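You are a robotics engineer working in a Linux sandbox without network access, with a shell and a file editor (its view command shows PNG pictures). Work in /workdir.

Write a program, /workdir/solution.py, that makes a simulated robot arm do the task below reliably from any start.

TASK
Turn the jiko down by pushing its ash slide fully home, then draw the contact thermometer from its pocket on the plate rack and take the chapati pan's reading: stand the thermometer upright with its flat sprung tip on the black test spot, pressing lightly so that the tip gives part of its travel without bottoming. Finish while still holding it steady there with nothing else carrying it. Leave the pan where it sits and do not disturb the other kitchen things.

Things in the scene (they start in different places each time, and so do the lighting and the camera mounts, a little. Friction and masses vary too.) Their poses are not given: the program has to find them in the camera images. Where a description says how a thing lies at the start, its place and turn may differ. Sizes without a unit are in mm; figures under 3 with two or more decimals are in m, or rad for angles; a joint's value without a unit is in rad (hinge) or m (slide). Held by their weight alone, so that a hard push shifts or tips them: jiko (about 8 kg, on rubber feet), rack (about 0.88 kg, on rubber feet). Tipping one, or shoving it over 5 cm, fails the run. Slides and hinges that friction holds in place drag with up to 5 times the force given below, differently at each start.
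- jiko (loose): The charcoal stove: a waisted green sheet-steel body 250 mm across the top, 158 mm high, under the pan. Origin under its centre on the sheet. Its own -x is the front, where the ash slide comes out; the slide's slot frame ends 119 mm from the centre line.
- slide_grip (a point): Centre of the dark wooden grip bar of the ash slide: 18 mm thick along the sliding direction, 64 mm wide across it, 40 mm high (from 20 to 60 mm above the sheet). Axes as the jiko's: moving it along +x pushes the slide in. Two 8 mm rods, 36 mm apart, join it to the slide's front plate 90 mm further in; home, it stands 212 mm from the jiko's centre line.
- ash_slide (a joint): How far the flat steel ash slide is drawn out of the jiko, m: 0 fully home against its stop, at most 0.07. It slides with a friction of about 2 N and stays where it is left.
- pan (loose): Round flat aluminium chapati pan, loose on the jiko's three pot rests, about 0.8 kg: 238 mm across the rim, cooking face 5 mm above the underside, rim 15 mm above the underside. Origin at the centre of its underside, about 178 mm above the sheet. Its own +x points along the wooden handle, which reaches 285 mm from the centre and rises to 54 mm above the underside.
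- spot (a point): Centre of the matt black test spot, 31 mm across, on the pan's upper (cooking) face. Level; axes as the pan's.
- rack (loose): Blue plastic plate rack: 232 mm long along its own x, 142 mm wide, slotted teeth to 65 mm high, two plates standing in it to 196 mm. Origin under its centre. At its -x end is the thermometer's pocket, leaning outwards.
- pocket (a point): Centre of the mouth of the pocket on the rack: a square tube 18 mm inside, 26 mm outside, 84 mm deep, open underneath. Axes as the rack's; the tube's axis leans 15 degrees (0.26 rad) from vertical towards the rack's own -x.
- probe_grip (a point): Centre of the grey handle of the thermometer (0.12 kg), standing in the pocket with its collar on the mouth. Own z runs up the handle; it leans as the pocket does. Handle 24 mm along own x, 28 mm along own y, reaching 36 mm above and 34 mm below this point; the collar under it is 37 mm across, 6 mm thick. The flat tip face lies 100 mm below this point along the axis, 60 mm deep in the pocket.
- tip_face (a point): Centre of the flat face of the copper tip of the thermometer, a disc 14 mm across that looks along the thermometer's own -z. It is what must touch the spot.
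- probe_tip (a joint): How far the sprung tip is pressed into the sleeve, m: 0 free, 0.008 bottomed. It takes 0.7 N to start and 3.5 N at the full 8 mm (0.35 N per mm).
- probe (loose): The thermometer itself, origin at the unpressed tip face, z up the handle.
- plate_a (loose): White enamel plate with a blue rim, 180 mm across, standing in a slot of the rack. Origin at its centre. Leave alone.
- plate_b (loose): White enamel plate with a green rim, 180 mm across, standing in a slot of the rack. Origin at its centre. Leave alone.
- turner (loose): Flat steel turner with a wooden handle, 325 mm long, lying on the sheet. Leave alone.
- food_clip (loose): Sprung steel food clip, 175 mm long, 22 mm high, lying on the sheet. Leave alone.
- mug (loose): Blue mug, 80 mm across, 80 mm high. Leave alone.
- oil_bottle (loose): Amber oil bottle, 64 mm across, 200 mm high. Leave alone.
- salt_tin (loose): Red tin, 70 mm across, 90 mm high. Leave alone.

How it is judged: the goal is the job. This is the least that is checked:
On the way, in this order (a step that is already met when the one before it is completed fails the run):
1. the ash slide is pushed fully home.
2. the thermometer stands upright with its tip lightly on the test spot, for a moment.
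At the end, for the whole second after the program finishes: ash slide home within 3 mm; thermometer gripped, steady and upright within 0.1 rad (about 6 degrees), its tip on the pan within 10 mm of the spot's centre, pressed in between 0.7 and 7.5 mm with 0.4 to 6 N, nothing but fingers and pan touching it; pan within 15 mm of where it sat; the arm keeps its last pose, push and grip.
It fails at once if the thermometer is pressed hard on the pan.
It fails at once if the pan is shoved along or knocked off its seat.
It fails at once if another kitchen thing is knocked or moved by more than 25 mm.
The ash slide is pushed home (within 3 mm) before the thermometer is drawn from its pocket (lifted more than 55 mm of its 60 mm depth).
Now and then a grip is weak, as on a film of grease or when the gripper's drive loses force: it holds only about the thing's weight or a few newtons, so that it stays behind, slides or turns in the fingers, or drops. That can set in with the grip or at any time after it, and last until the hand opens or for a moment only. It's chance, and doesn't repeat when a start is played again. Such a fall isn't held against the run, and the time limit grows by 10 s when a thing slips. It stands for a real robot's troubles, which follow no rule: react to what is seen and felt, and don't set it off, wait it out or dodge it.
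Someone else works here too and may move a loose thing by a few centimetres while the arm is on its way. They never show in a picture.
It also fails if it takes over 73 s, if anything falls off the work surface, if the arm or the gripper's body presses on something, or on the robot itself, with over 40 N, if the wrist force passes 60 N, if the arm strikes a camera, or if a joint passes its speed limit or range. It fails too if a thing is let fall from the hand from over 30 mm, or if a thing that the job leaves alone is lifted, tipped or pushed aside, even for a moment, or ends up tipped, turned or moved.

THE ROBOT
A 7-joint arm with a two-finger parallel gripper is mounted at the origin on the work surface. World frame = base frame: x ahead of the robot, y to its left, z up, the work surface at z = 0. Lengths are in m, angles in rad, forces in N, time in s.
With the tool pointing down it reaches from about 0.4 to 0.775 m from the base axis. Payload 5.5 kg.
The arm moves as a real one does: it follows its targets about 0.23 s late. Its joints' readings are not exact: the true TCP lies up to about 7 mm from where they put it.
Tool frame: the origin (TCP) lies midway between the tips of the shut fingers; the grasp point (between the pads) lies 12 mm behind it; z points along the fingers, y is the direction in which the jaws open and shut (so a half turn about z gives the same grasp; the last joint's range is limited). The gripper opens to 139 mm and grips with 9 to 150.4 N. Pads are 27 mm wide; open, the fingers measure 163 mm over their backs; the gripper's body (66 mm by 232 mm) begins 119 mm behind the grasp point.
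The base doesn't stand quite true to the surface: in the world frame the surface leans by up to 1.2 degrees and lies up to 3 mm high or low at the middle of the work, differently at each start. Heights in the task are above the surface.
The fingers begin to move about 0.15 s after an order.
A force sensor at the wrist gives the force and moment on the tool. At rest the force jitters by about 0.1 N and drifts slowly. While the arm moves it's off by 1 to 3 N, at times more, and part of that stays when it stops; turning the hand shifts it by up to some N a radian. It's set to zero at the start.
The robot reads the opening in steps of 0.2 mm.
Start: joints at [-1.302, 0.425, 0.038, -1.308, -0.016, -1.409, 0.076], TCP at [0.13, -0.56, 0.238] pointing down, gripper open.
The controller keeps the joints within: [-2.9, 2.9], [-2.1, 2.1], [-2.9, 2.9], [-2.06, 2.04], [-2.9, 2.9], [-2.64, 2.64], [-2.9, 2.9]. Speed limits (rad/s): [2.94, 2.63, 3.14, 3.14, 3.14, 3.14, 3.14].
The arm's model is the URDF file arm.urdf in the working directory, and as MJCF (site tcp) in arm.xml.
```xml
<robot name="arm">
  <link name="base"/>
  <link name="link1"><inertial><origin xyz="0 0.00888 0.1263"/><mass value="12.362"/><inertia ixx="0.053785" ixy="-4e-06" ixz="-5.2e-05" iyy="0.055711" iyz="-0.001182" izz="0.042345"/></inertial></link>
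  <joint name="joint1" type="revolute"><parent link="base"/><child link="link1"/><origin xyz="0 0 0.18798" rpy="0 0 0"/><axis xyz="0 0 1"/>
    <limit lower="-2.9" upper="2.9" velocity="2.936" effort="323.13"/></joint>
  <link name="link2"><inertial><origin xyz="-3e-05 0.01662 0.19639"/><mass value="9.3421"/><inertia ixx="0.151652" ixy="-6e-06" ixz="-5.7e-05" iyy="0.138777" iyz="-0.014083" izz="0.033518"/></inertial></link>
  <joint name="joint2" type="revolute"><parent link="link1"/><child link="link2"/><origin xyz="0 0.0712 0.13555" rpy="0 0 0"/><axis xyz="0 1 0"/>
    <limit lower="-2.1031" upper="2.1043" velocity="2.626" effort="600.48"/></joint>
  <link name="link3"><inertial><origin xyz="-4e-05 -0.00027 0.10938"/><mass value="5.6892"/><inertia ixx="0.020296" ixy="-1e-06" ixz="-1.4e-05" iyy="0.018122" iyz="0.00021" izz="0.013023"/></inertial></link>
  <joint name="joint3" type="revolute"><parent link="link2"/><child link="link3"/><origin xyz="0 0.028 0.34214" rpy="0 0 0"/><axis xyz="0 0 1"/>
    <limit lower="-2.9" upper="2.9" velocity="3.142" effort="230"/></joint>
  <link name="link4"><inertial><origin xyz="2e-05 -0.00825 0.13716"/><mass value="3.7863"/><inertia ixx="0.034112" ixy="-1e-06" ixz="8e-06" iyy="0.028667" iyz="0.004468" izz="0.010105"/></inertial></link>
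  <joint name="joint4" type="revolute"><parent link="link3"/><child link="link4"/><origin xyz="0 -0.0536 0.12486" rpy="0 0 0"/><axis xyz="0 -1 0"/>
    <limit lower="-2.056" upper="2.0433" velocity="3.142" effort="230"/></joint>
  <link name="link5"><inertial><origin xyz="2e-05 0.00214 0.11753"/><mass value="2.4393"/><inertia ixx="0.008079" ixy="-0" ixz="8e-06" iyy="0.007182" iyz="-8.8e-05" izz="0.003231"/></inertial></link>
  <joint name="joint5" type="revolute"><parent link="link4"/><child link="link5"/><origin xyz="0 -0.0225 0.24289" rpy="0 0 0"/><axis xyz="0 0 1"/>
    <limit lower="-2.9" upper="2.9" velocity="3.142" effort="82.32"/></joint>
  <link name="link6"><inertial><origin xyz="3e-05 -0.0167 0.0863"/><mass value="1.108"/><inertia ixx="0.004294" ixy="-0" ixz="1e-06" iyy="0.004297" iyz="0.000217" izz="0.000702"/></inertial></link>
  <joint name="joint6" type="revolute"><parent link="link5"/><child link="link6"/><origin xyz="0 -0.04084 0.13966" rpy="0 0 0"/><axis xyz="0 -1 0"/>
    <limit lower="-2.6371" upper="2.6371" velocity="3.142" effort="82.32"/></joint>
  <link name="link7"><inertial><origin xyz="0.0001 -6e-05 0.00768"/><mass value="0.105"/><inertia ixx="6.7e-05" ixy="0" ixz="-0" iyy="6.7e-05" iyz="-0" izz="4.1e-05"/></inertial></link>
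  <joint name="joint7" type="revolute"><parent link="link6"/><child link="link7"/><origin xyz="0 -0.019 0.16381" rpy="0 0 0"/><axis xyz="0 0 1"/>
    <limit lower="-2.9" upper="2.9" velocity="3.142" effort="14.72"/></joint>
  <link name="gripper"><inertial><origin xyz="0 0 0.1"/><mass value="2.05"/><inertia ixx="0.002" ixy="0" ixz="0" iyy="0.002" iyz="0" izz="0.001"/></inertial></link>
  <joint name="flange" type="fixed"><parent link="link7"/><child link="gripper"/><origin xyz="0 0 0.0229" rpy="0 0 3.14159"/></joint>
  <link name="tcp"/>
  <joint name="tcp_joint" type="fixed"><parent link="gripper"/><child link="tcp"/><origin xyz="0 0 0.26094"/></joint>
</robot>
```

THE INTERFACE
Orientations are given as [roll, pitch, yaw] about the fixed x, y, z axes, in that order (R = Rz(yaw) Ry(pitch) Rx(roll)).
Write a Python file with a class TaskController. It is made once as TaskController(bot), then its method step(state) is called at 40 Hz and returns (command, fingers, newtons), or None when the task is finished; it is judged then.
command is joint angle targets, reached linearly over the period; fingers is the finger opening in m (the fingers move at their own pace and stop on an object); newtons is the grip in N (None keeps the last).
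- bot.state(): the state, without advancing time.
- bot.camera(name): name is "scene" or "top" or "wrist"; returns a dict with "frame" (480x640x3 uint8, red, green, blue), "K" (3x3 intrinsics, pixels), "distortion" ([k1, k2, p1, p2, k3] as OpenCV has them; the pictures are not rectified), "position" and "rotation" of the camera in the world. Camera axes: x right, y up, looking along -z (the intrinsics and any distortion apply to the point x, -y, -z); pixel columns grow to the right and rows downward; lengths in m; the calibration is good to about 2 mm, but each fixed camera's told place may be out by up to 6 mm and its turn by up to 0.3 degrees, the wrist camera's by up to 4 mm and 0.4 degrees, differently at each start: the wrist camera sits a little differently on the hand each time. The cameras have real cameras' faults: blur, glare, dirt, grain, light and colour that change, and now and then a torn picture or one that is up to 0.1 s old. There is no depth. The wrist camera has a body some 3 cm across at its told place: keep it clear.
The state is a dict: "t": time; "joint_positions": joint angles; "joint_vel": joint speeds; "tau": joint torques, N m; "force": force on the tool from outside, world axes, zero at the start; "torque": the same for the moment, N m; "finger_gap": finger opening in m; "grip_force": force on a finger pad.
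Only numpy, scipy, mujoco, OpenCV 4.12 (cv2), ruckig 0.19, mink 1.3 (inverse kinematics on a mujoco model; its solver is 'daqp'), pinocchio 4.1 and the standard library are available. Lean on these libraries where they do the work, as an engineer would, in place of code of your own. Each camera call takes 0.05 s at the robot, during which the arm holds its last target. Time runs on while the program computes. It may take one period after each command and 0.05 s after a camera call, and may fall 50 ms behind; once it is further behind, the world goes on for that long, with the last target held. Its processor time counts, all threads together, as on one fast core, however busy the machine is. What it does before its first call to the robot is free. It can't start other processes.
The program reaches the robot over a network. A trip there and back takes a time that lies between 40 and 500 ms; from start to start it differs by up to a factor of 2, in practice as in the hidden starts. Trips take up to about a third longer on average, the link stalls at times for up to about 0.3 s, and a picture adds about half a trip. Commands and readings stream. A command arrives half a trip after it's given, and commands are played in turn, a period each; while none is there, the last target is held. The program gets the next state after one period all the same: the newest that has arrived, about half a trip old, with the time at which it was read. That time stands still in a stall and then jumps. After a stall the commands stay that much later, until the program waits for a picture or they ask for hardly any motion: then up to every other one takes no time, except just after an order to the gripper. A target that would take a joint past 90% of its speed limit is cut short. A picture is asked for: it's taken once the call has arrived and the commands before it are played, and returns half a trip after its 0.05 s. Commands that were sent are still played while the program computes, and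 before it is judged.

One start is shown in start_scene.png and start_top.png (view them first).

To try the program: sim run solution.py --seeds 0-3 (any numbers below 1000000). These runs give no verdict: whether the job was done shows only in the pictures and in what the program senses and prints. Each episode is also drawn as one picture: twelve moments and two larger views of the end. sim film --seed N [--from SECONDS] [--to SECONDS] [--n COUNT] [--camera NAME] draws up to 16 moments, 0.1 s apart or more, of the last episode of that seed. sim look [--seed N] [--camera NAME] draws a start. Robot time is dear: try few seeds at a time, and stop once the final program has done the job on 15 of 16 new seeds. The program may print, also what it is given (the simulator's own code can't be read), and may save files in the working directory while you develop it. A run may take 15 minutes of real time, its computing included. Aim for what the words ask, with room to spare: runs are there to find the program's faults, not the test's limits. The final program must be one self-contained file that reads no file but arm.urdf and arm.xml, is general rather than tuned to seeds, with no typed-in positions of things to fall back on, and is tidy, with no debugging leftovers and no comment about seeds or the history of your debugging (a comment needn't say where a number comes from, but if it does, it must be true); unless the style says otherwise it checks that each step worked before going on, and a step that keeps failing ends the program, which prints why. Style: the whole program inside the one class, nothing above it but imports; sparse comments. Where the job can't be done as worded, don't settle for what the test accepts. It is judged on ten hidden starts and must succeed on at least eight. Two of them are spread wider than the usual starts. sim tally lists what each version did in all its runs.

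```bash
cd /workdir; ls -la; cat arm.xml; sim --help; nproc
```

View /workdir/start_scene.png

View /workdir/start_top.png

```text
total 760
drwxr-xr-x  3 agent agent   4096 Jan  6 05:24 .
drwxr-xr-x 23 root  root    4096 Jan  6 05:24 ..
-rw-r--r--  1 agent agent   3478 Jan  1  1970 arm.urdf
-rw-r--r--  1 agent agent   2420 Jan  1  1970 arm.xml
drwxr-xr-x  2 agent agent   4096 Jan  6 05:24 pics
-rw-r--r--  1 agent agent 445899 Jan  1  1970 start_scene.png
-rw-r--r--  1 agent agent 310204 Jan  1  1970 start_top.png
<mujoco model="arm">
  <compiler angle="radian" eulerseq="XYZ"/>
  <worldbody>
    <body name="link1" pos="0 0 0.18798" euler="0 0 0">
      <joint name="joint1" axis="0 0 1" range="-2.9 2.9" armature="12.3"/>
      <inertial pos="0 0.00888 0.1263" mass="12.362" fullinertia="0.053785 0.055711 0.042345 -4e-06 -5.2e-05 -0.001182"/>
      <body name="link2" pos="0 0.0712 0.13555" euler="0 0 0">
        <joint name="joint2" axis="0 1 0" range="-2.1031 2.1043" armature="34"/>
        <inertial pos="-3e-05 0.01662 0.19639" mass="9.3421" fullinertia="0.151652 0.138777 0.033518 -6e-06 -5.7e-05 -0.014083"/>
        <body name="link3" pos="0 0.028 0.34214" euler="0 0 0">
          <joint name="joint3" axis="0 0 1" range="-2.9 2.9" armature="4.43"/>
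          <inertial pos="-4e-05 -0.00027 0.10938" mass="5.6892" fullinertia="0.020296 0.018122 0.013023 -1e-06 -1.4e-05 0.00021"/>
          <body name="link4" pos="0 -0.0536 0.12486" euler="0 0 0">
            <joint name="joint4" axis="0 -1 0" range="-2.056 2.0433" armature="3.27"/>
            <inertial pos="2e-05 -0.00825 0.13716" mass="3.7863" fullinertia="0.034112 0.028667 0.010105 -1e-06 8e-06 0.004468"/>
            <body name="link5" pos="0 -0.0225 0.24289" euler="0 0 0">
              <joint name="joint5" axis="0 0 1" range="-2.9 2.9" armature="0.524"/>
              <inertial pos="2e-05 0.00214 0.11753" mass="2.4393" fullinertia="0.008079 0.007182 0.003231 -0 8e-06 -8.8e-05"/>
              <body name="link6" pos="0 -0.04084 0.13966" euler="0 0 0">
                <joint name="joint6" axis="0 -1 0" range="-2.6371 2.6371" armature="0.489"/>
                <inertial pos="3e-05 -0.0167 0.0863" mass="1.108" fullinertia="0.004294 0.004297 0.000702 -0 1e-06 0.000217"/>
                <body name="link7" pos="0 -0.019 0.16381" euler="0 0 0">
                  <joint name="joint7" axis="0 0 1" range="-2.9 2.9" armature="0.0973"/>
                  <inertial pos="0.0001 -6e-05 0.00768" mass="0.105" fullinertia="6.7e-05 6.7e-05 4.1e-05 0 -0 -0"/>
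                  <body name="gripper" pos="0 0 0.0229" euler="0 0 3.14159">
                    <inertial pos="0 0 0.100" mass="2.05" diaginertia="0.002 0.002 0.001"/>
                    <site name="tcp" pos="0 0 0.26094"/>
                  </body>
                </body>
              </body>
            </body>
          </body>
        </body>
      </body>
    </body>
  </worldbody>
</mujoco>usage: sim [-h] {run,look,film,tally} ...

positional arguments:
  {run,look,film,tally}

options:
  -h, --help            show this help message and exit
4
```

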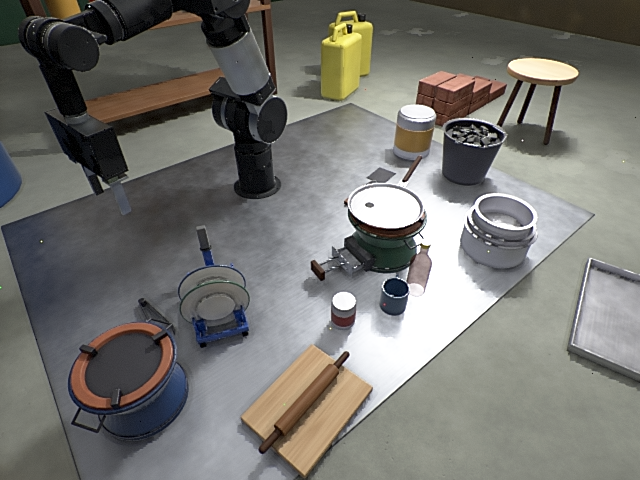

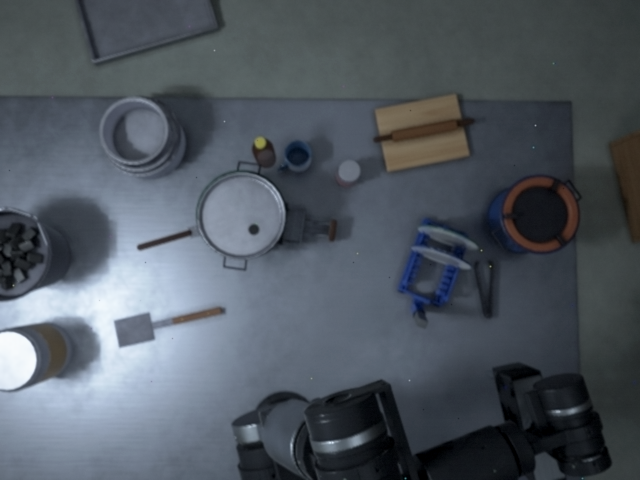

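```bash
cd /workdir; sim run --help; sim look --help; sim film --help; sim tally; ls pics; for s in 1 2 3 4 5 6; do sim look --seed $s --camera top; done; sim look --seed 1 --camera wrist; python3 -c "import matplotlib, PIL; print('ok')"; python3 --version
```

```text
usage: sim run [-h] [--seeds SEEDS] [--film] program

positional arguments:
  program

options:
  -h, --help     show this help message and exit
  --seeds SEEDS
  --film
usage: sim look [-h] [--seed SEED] [--camera CAMERA]

options:
  -h, --help       show this help message and exit
  --seed SEED
  --camera CAMERA
usage: sim film [-h] [--seed SEED] [--from START] [--to STOP] [--n N]
                [--camera CAMERA]

options:
  -h, --help       show this help message and exit
  --seed SEED
  --from START
  --to STOP
  --n N
  --camera CAMERA
no runs yet
picture: /workdir/pics/look_1.png
picture: /workdir/pics/look_2.png
picture: /workdir/pics/look_3.png
picture: /workdir/pics/look_4.png
picture: /workdir/pics/look_5.png
picture: /workdir/pics/look_6.png
picture: /workdir/pics/look_7.png
Python 3.13.15
Traceback (most recent call last):
  File "<string>", line 1, in <module>
    import matplotlib, PIL; print('ok')
    ^^^^^^^^^^^^^^^^^^^^^^
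ModuleNotFoundError: No module named 'matplotlib'
```

```bash
cd /workdir; python3 -c "
import cv2,numpy as np
im=[cv2.imread(f'pics/look_{i}.png') for i in range(1,8)]
print([i.shape for i in im])
cv2.imwrite('m.png',np.vstack([np.hstack(im[0:2]),np.hstack(im[2:4]),np.hstack(im[4:6])]))"
```

View /workdir/m.png

View /workdir/pics/look_7.png

```text
[(480, 640, 3), (480, 640, 3), (480, 640, 3), (480, 640, 3), (480, 640, 3), (480, 640, 3), (480, 640, 3)]
```

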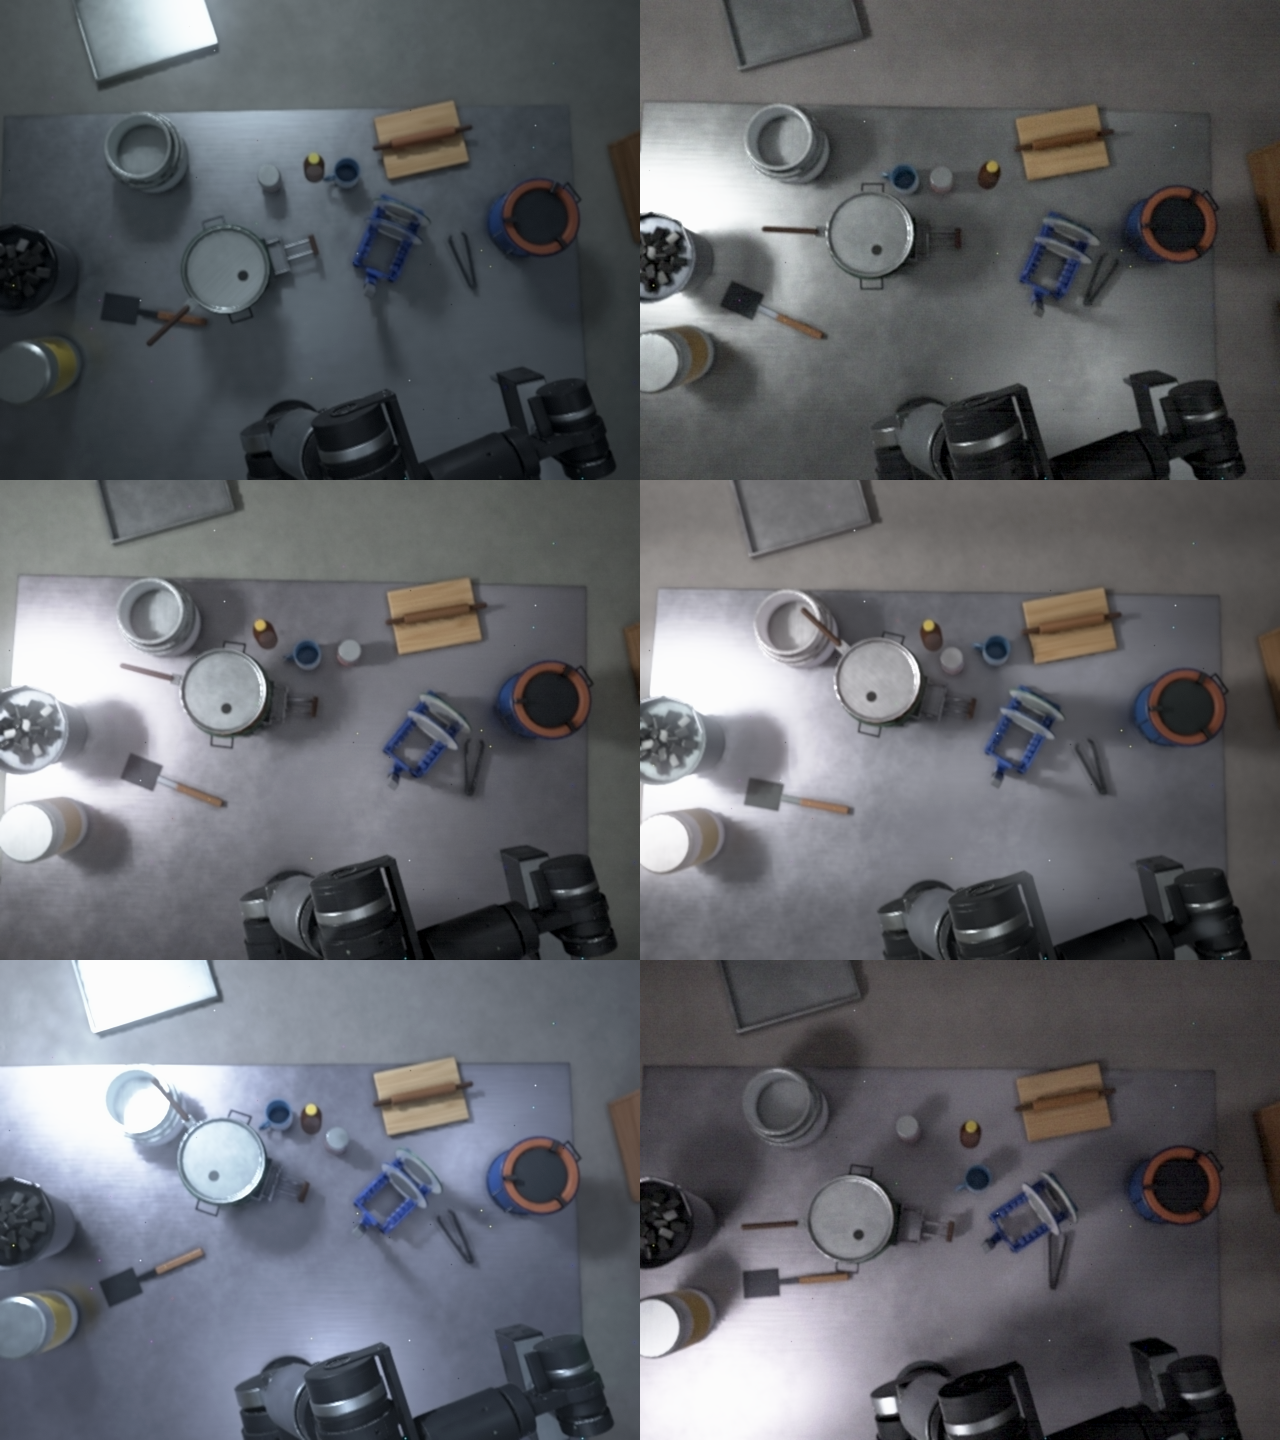

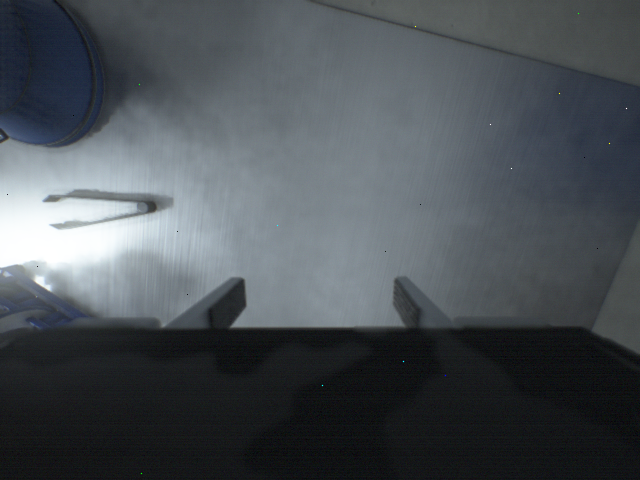

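```bash
cd /workdir; mkdir -p d; cat > grab.py <<'E'
import numpy as np, pickle, time
class TaskController:
    def __init__(s,bot):
        s.bot=bot
    def step(s,st):
        np.set_printoptions(precision=4,suppress=True)
        out={'st':st}
        for n in ['top','scene','wrist']:
            c=s.bot.camera(n); out[n]=c
            print(n,s.bot.state()['t'],{k:v for k,v in c.items() if k!='frame'})
        print(st)
        pickle.dump(out,open(f'/workdir/d/g_{time.time():.0f}_{np.random.randint(1000)}.pk','wb'))
        return None
E
sim run grab.py --seeds 1-2; ls d pics
```

```text
seed 1: ran (2.09 s)
  peaks (forces smoothed over 0.04 s; joint_speed as a share of its limit): {'wrist_N': 0.05, 'joint_speed': 0.0}
  printed:
    top 0.175 {'K': array([[535.39,   0.  , 319.5 ],
           [  0.  , 535.39, 239.5 ],
           [  0.  ,   0.  ,   1.  ]]), 'distortion': array([0., 0., 0., 0., 0.]), 'position': array([ 0.4611, -0.0856,  1.6584]), 'rotation': array([ 0.07  ,  0.0021, -1.591 ])}
    scene 0.4583 {'K': array([[392.82,   0.  , 321.86],
           [  0.  , 392.22, 243.25],
           [  0.  ,   0.  ,   1.  ]]), 'distortion': array([-0.0536,  0.0599,  0.0004,  0.0013, -0.0205]), 'position': array([ 1.2447, -0.6825,  0.8887]), 'rotation': array([0.8688, 0.0043, 0.8423])}
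    wrist 0.7333 {'K': array([[269.12,   0.  , 333.1 ],
           [  0.  , 288.  , 261.18],
           [  0.  ,   0.  ,   1.  ]]), 'distortion': array([0., 0., 0., 0., 0.]), 'position': array([ 0.1386, -0.6393,  0.48  ]), 'rotation': array([-0.2277, -0.0005, -2.913 ])}
    {'t': 0.0, 'joint_positions': array([-1.3024,  0.4248,  0.0377, -1.309 , -0.0155, -1.4088,  0.0764]), 'joint_vel': array([-0.003 , -0.0002,  0.0038,  0.003 ,  0.0027,  0.0027,  0.0017]), 'tau': array([  0.9628, -72.0601,  -2.6024,  25.8685,  -1.7803,   0.0392,
             0.0044]), 'force': array([0., 0., 0.]), 'torque': array([ 0.0035, -0.0081,  0.0024]), 'grip_force': 0.0, 'finger_gap': 0.13866199999999998}
seed 2: ran (2.18 s)
  peaks (forces smoothed over 0.04 s; joint_speed as a share of its limit): {'wrist_N': 0.03, 'joint_speed': 0.0}
  printed:
    top 0.25 {'K': array([[535.39,   0.  , 319.5 ],
           [  0.  , 535.39, 239.5 ],
           [  0.  ,   0.  ,   1.  ]]), 'distortion': array([0., 0., 0., 0., 0.]), 'position': array([ 0.4392, -0.0935,  1.661 ]), 'rotation': array([ 0.0878, -0.006 , -1.5562])}
    scene 0.5333 {'K': array([[392.82,   0.  , 321.86],
           [  0.  , 392.22, 243.25],
           [  0.  ,   0.  ,   1.  ]]), 'distortion': array([-0.0536,  0.0599,  0.0004,  0.0013, -0.0205]), 'position': array([ 1.2431, -0.6687,  0.9173]), 'rotation': array([0.8319, 0.0046, 0.8644])}
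    wrist 0.8167 {'K': array([[269.12,   0.  , 333.1 ],
           [  0.  , 288.  , 261.18],
           [  0.  ,   0.  ,   1.  ]]), 'distortion': array([0., 0., 0., 0., 0.]), 'position': array([ 0.1386, -0.6393,  0.4796]), 'rotation': array([-0.2284, -0.0005, -2.913 ])}
    {'t': 0.0, 'joint_positions': array([-1.3024,  0.4254,  0.0377, -1.309 , -0.0155, -1.4088,  0.0764]), 'joint_vel': array([ 0.0021,  0.0012,  0.002 , -0.0033,  0.0019,  0.0019,  0.0002]), 'tau': array([ -0.623 , -60.6831,  -3.2126,  25.959 ,  -1.957 ,   0.0902,
            -0.0008]), 'force': array([0., 0., 0.]), 'torque': array([ 0.0009,  0.0046, -0.0025]), 'grip_force': 0.0, 'finger_gap': 0.13866199999999998}
2 run
d:
g_1799213379_297.pk
g_1799213379_795.pk

pics:
look_1.png
look_2.png
look_3.png
look_4.png
look_5.png
look_6.png
look_7.png
```

```bash
cd /workdir; cat > kin.py <<'E'
import mujoco,numpy as np
from scipy.spatial.transform import Rotation as Rot
m=mujoco.MjModel.from_xml_path('/workdir/arm.xml');d=mujoco.MjData(m)
def fk(q):
    d.qpos[:]=q;mujoco.mj_kinematics(m,d);return d.site_xpos[0].copy(),d.site_xmat[0].reshape(3,3).copy()
E
python3 -c "
import pickle,glob,cv2,numpy as np
from kin import *
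np.set_printoptions(precision=4,suppress=True)
ims=[]
for f in sorted(glob.glob('d/g_*')):
    o=pickle.load(open(f,'rb'));p,R=fk(o['st']['joint_positions']);w=o['wrist']
    print(p,R,R.T@(w['position']-p),R.T@Rot.from_euler('xyz',w['rotation']).as_matrix(),sep='\n')
    ims.append(cv2.resize(o['scene']['frame'][150:370,150:470,::-1],None,fx=3,fy=3,interpolation=cv2.INTER_CUBIC))
    ims.append(cv2.resize(o['top']['frame'][130:350,170:490,::-1],None,fx=3,fy=3,interpolation=cv2.INTER_CUBIC))
cv2.imwrite('m.png',np.vstack([np.hstack(ims[:2]),np.hstack(ims[2:])]))
"
```

View /workdir/m.png

```text
[ 0.1304 -0.5596  0.2379]
[[ 0.2269 -0.9739 -0.0002]
 [-0.9739 -0.2269  0.0013]
 [-0.0013 -0.0001 -1.    ]]
[ 0.0792  0.0101 -0.2418]
[[-0.0003  0.9743  0.2251]
 [ 1.      0.0004 -0.0006]
 [-0.0006  0.2251 -0.9743]]
[ 0.1304 -0.5597  0.2382]
[[ 0.2268 -0.9739 -0.    ]
 [-0.9739 -0.2268  0.0007]
 [-0.0007 -0.0001 -1.    ]]
[ 0.0792  0.0101 -0.2418]
[[-0.0003  0.9743  0.2251]
 [ 1.      0.0004 -0.0006]
 [-0.0007  0.2251 -0.9743]]
```

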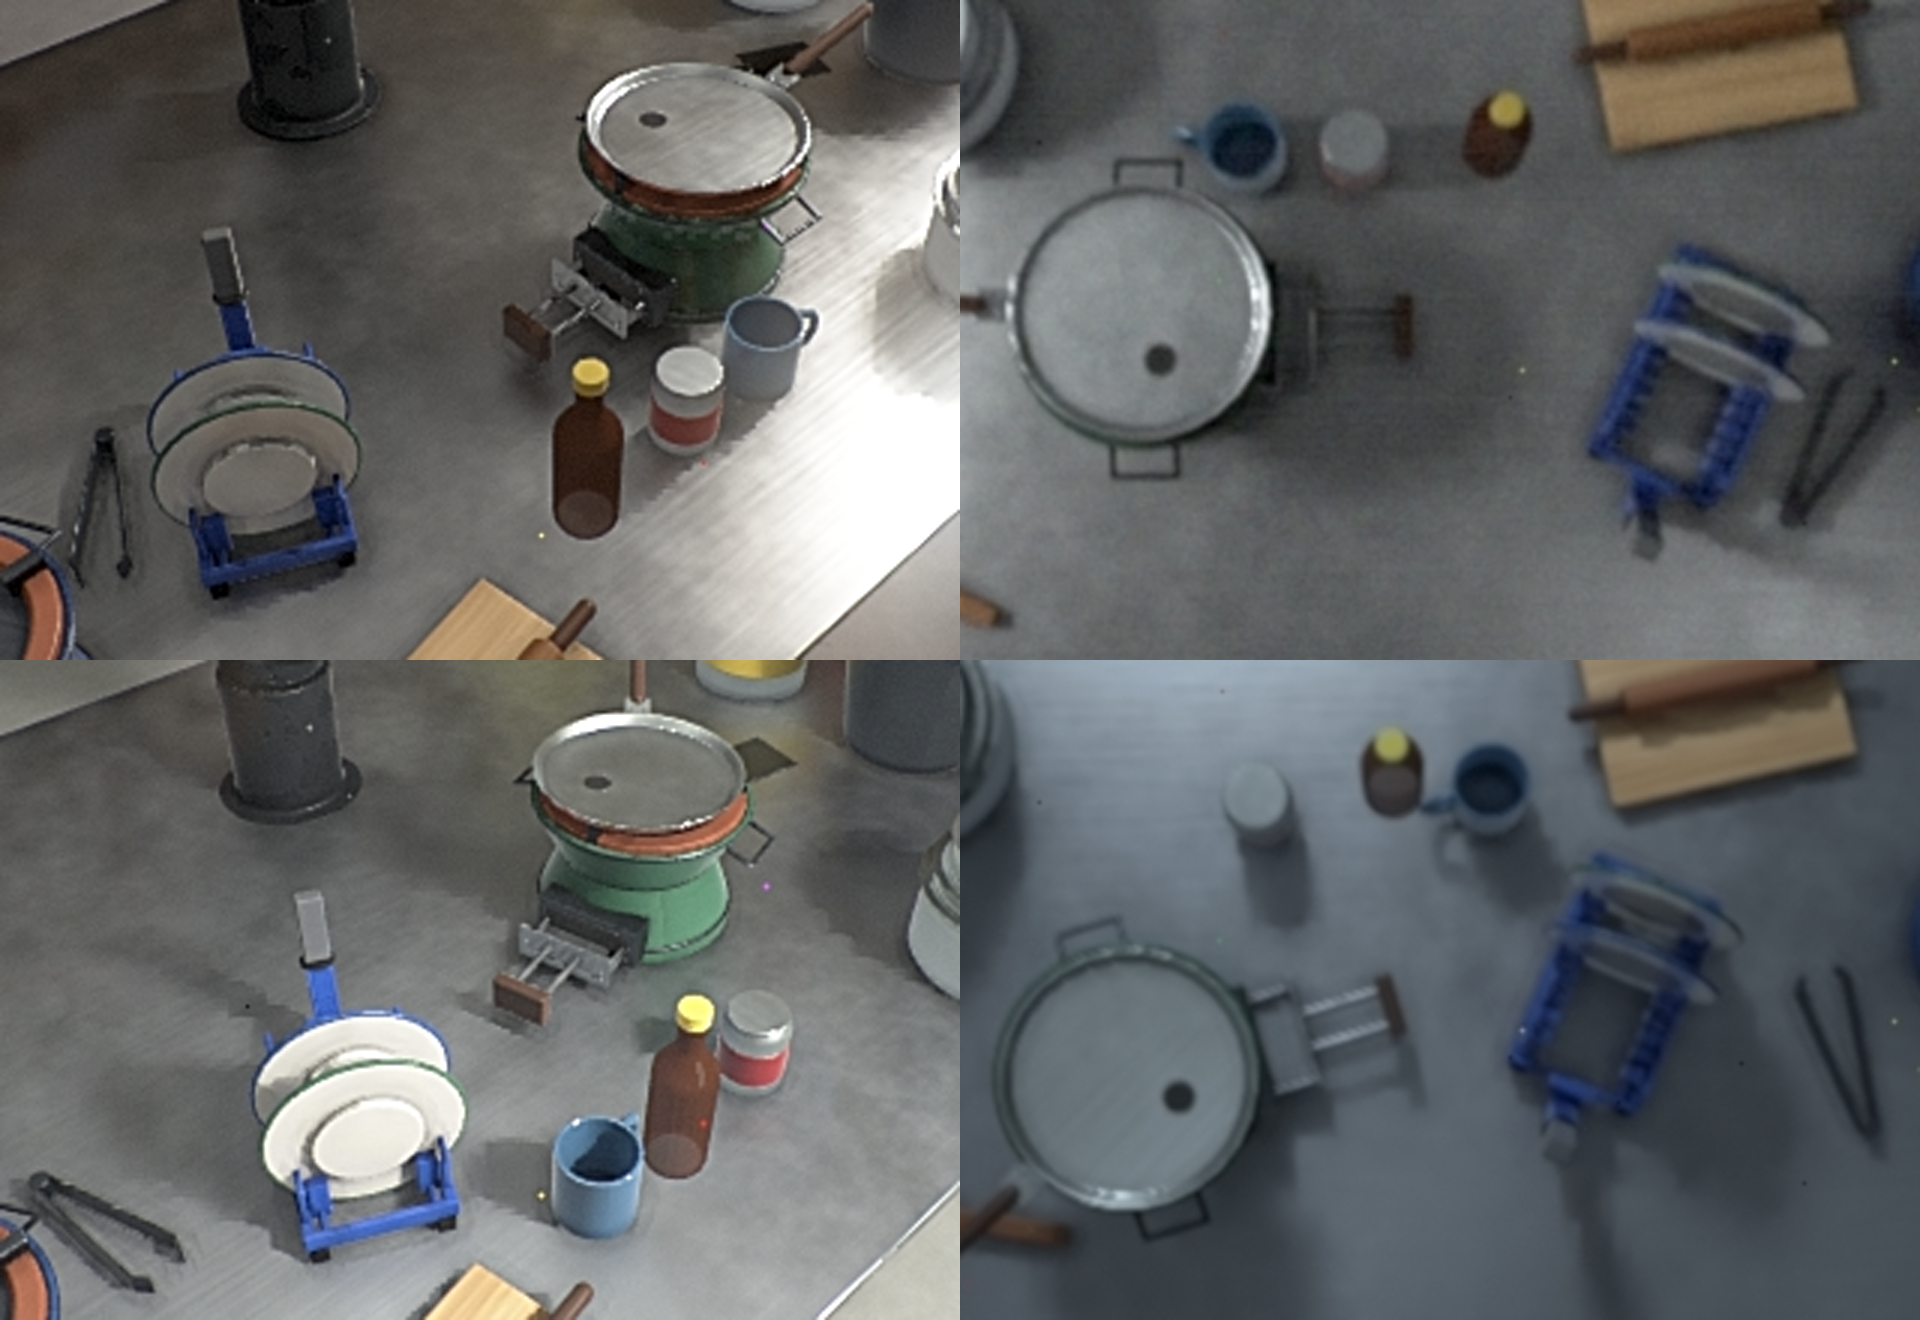

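```bash
cd /workdir; rm d/g_*; sed -i '/print/d' grab.py; sed -i "s/{time.time():.0f}_{np.random.randint(1000)}/{open('\/workdir\/seed').read().strip()}/; s/open(f'\(.*\).pk','wb')/open(f\"\1.pk\",'wb')/" grab.py; tail -3 grab.py; for s in $(seq 0 15); do echo $s > seed; sim run grab.py --seeds $s | head -1; done; ls d
python3 -c "
import pickle,cv2,numpy as np
for n in ['top','scene']:
  im=[pickle.load(open(f'd/g_{i}.pk','rb'))[n]['frame'][80:400,90:570,::-1] for i in range(16)]
  cv2.imwrite(n+'.png',np.vstack([np.hstack(im[i:i+4]) for i in range(0,16,4)]))"
```

View /workdir/top.png

View /workdir/scene.png

```text
            c=s.bot.camera(n); out[n]=c
        pickle.dump(out,open(f"/workdir/d/g_{open('/workdir/seed').read().strip()}.pk",'wb'))
        return None
seed 0: ran (2.02 s)
seed 1: ran (2.09 s)
seed 2: ran (2.18 s)
seed 3: ran (2.18 s)
seed 4: ran (1.94 s)
seed 5: ran (2.1 s)
seed 6: ran (2.18 s)
seed 7: ran (1.94 s)
seed 8: ran (2.0 s)
seed 9: ran (2.24 s)
seed 10: ran (2.05 s)
seed 11: ran (2.07 s)
seed 12: ran (2.13 s)
seed 13: ran (1.93 s)
seed 14: ran (2.26 s)
seed 15: ran (2.28 s)
g_0.pk
g_1.pk
g_10.pk
g_11.pk
g_12.pk
g_13.pk
g_14.pk
g_15.pk
g_2.pk
g_3.pk
g_4.pk
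g_5.pk
g_6.pk
g_7.pk
g_8.pk
g_9.pk
```

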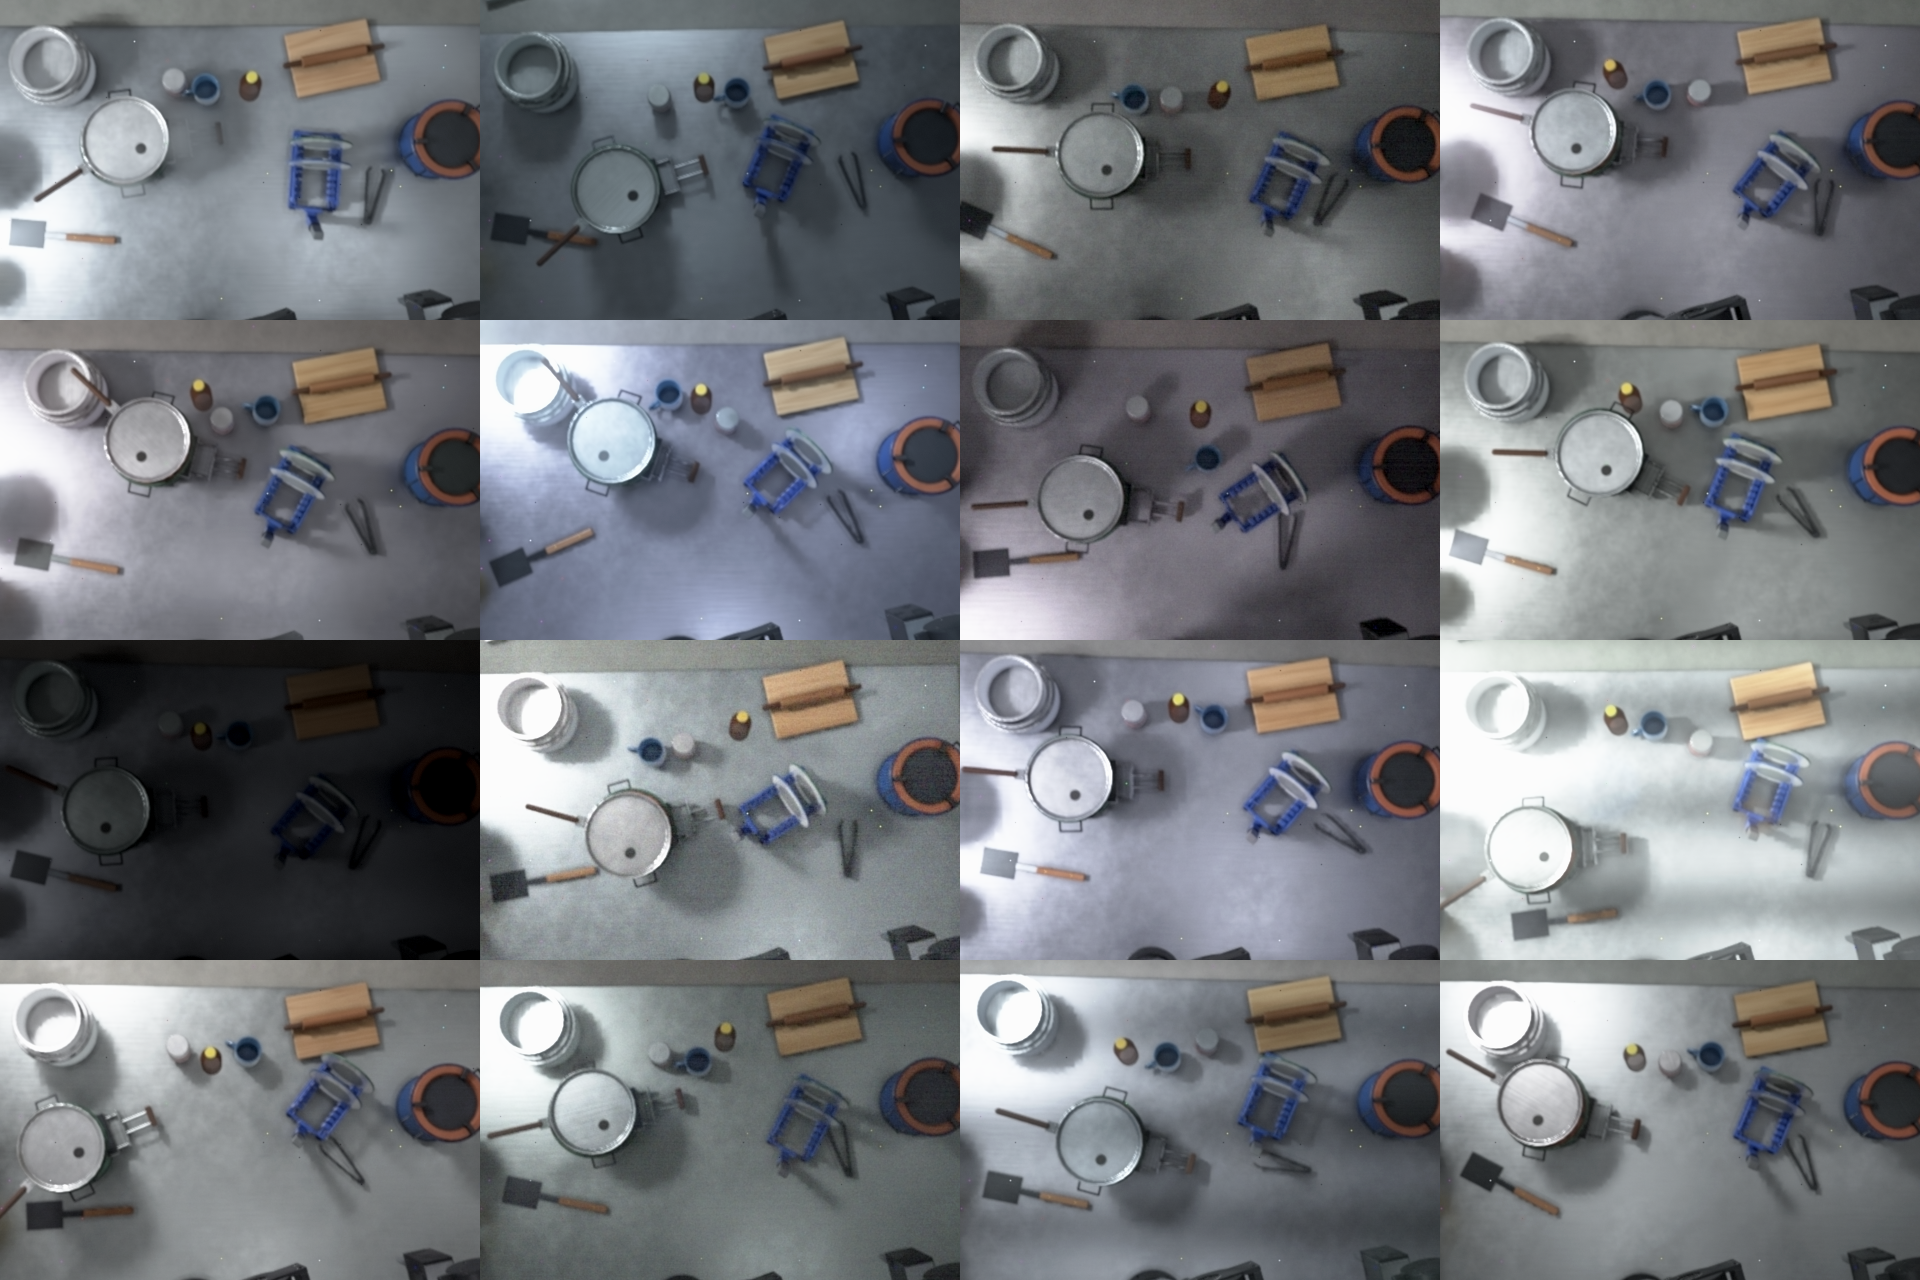

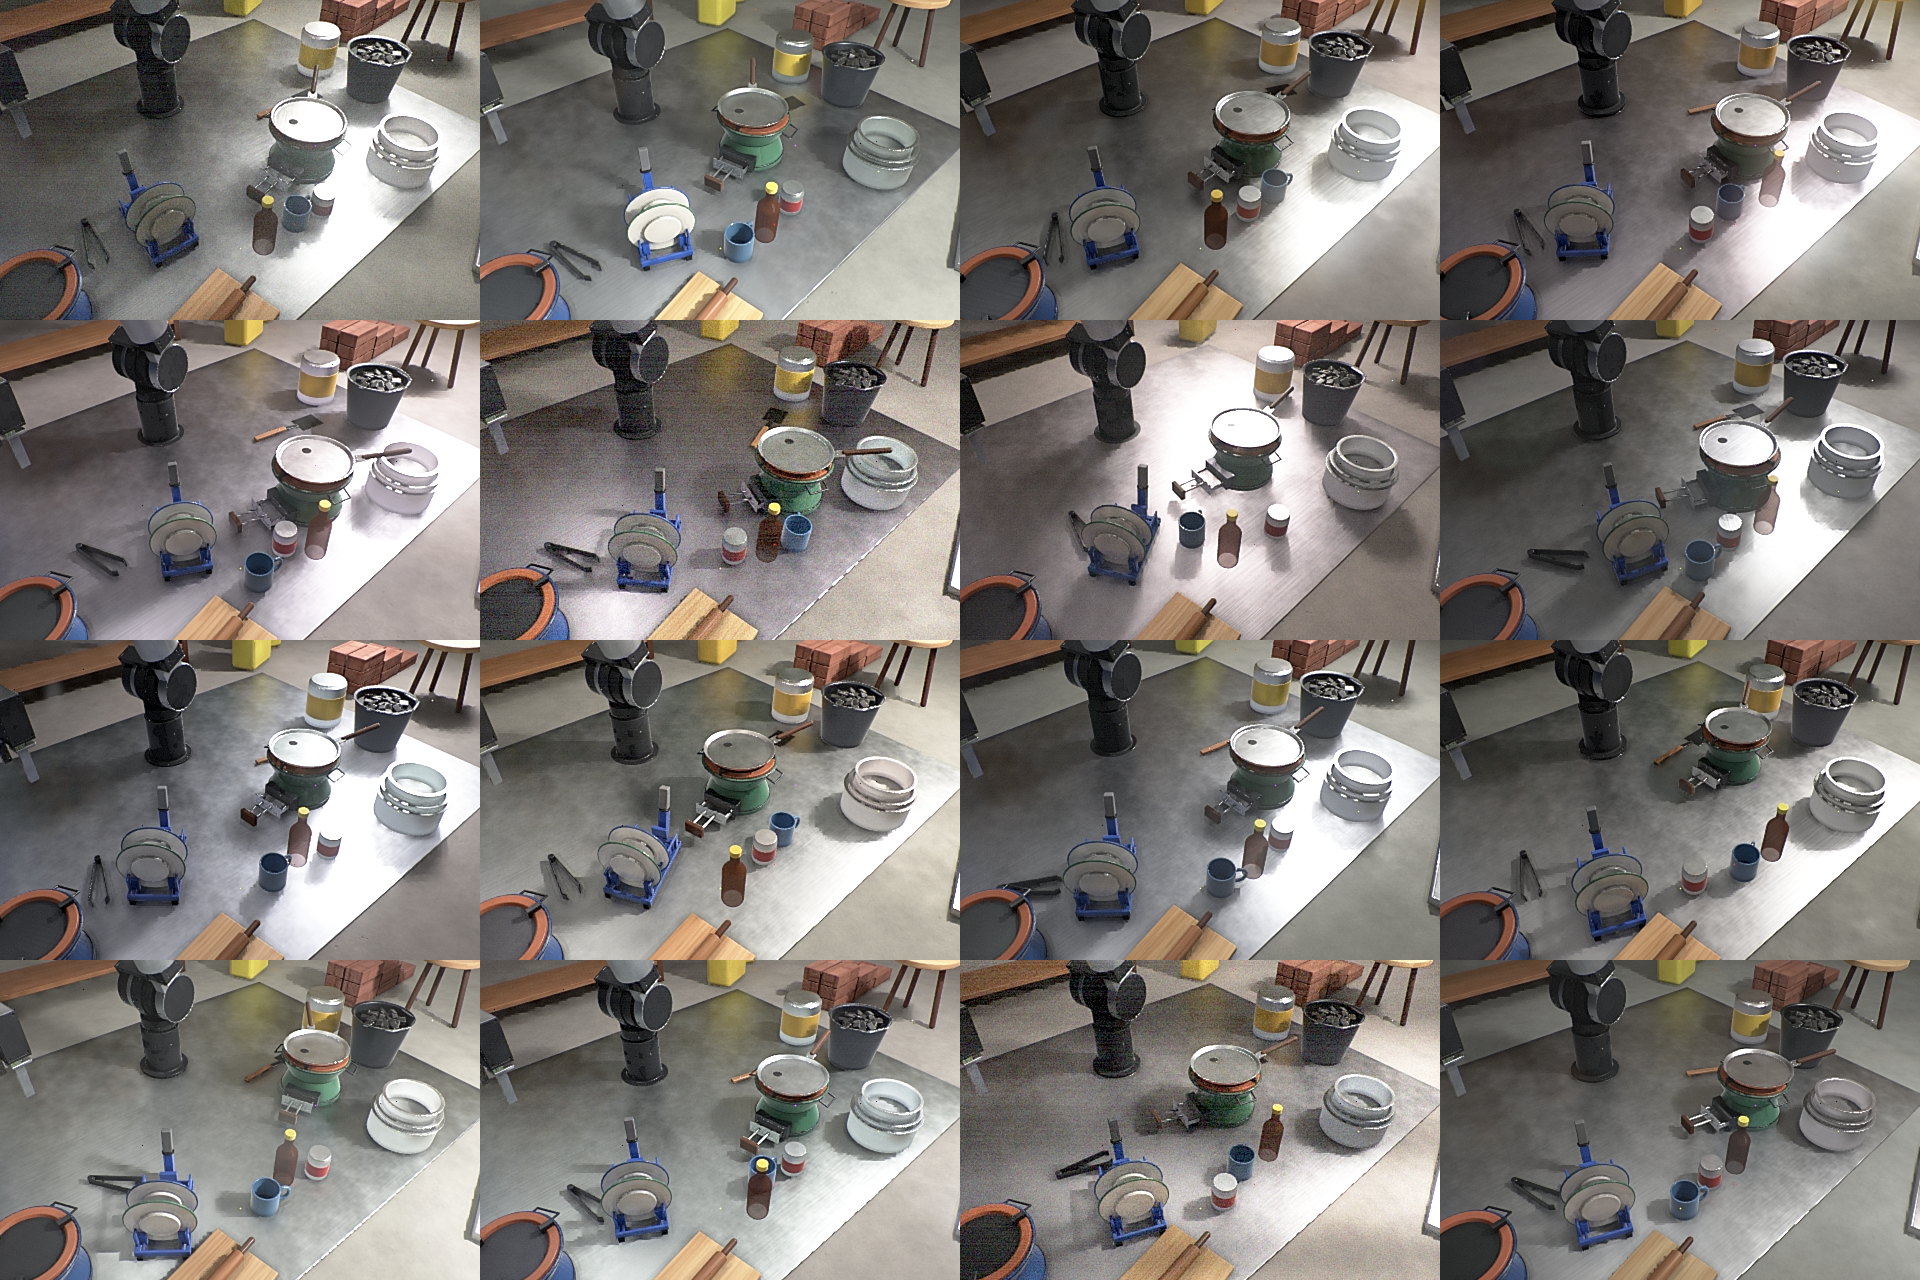

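```bash
cd /workdir; cat > v.py <<'E'
import pickle,cv2,numpy as np
from scipy.spatial.transform import Rotation as Rot
np.set_printoptions(precision=4,suppress=True,linewidth=160)
def proj(c,P):
    R=Rot.from_euler('xyz',c['rotation']).as_matrix()
    q=(np.asarray(P,float)-c['position'])@R
    x=q[...,0]/-q[...,2];y=q[...,1]/q[...,2]
    k1,k2,p1,p2,k3=c['distortion'];r=x*x+y*y;f=1+r*(k1+r*(k2+r*k3))
    K=c['K']
    return np.stack([K[0,0]*(x*f+2*p1*x*y+p2*(r+2*x*x))+K[0,2],K[1,1]*(y*f+p1*(r+2*y*y)+2*p2*x*y)+K[1,2]],-1)
def back(c,uv,z):
    n=cv2.undistortPoints(np.array([[uv]],float),c['K'],c['distortion'])[0,0]
    d=Rot.from_euler('xyz',c['rotation']).as_matrix()@[n[0],-n[1],-1]
    return c['position']+d*(z-c['position'][2])/d[2]
def tile(im,n,name='m.png'):
    im=list(im)
    while len(im)%n: im.append(np.zeros_like(im[0]))
    cv2.imwrite(name,np.vstack([np.hstack(im[i:i+n]) for i in range(0,len(im),n)]))
E
python3 -c "
from v import *
G=[pickle.load(open(f'd/g_{i}.pk','rb')) for i in range(16)]
print(G[8]['top']['frame'][200:300:20,200:400:40].reshape(-1,3).T)
# seed 0,7 by hand
for s,px in [(0,[(124,140),(141,148),(218,133),(313,215),(315,170)]),(7,[(1600-1440,454-320),(1606-1440,470-320),(1683-1440,495-320),(1723-1440,525-320),(1738-1440,480-320)]),(9,[(628-480,834-640),(630-480,853-640),(718-480,810-640),(738-480,832-640),(778-480,808-640)])]:
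    print([back(G[s]['top'],(u+90,v+80),z) for (u,v),z in zip(px,[.19,.183,.05,.09,.03])])
tile([cv2.resize(G[s]['top']['frame'][v-60:v+60,u-60:u+60,::-1],None,fx=6,fy=6,interpolation=cv2.INTER_CUBIC) for s,u,v in [(0,405,260),(10,410,240)]],2)
"
```

```text
[[27 23 17 22 25 42 13 15 19 28 46  0 12 18 31 50  0 17 26 30 47 10 21 33 33]
 [28 24 18 24 26 45 14 17 20 29 49  0 13 19 32 54  0 18 27 32 50 12 22 35 34]
 [31 27 19 26 29 45 15 19 22 32 49  0 15 21 35 54  0 20 30 35 50 13 24 38 38]]
[array([0.6222, 0.1846, 0.19  ]), array([0.6006, 0.1392, 0.183 ]), array([ 0.6573, -0.0676,  0.05  ]), array([ 0.4126, -0.3404,  0.09  ]), array([ 0.5455, -0.3578,  0.03  ])]
[array([0.6245, 0.1111, 0.19  ]), array([0.5816, 0.0938, 0.183 ]), array([ 0.5281, -0.1194,  0.05  ]), array([ 0.442, -0.237,  0.09 ]), array([ 0.5795, -0.2837,  0.03  ])]
[array([0.4858, 0.1334, 0.19  ]), array([0.4337, 0.1298, 0.183 ]), array([ 0.5526, -0.1187,  0.05  ]), array([ 0.4843, -0.1744,  0.09  ]), array([ 0.5549, -0.3027,  0.03  ])]
```

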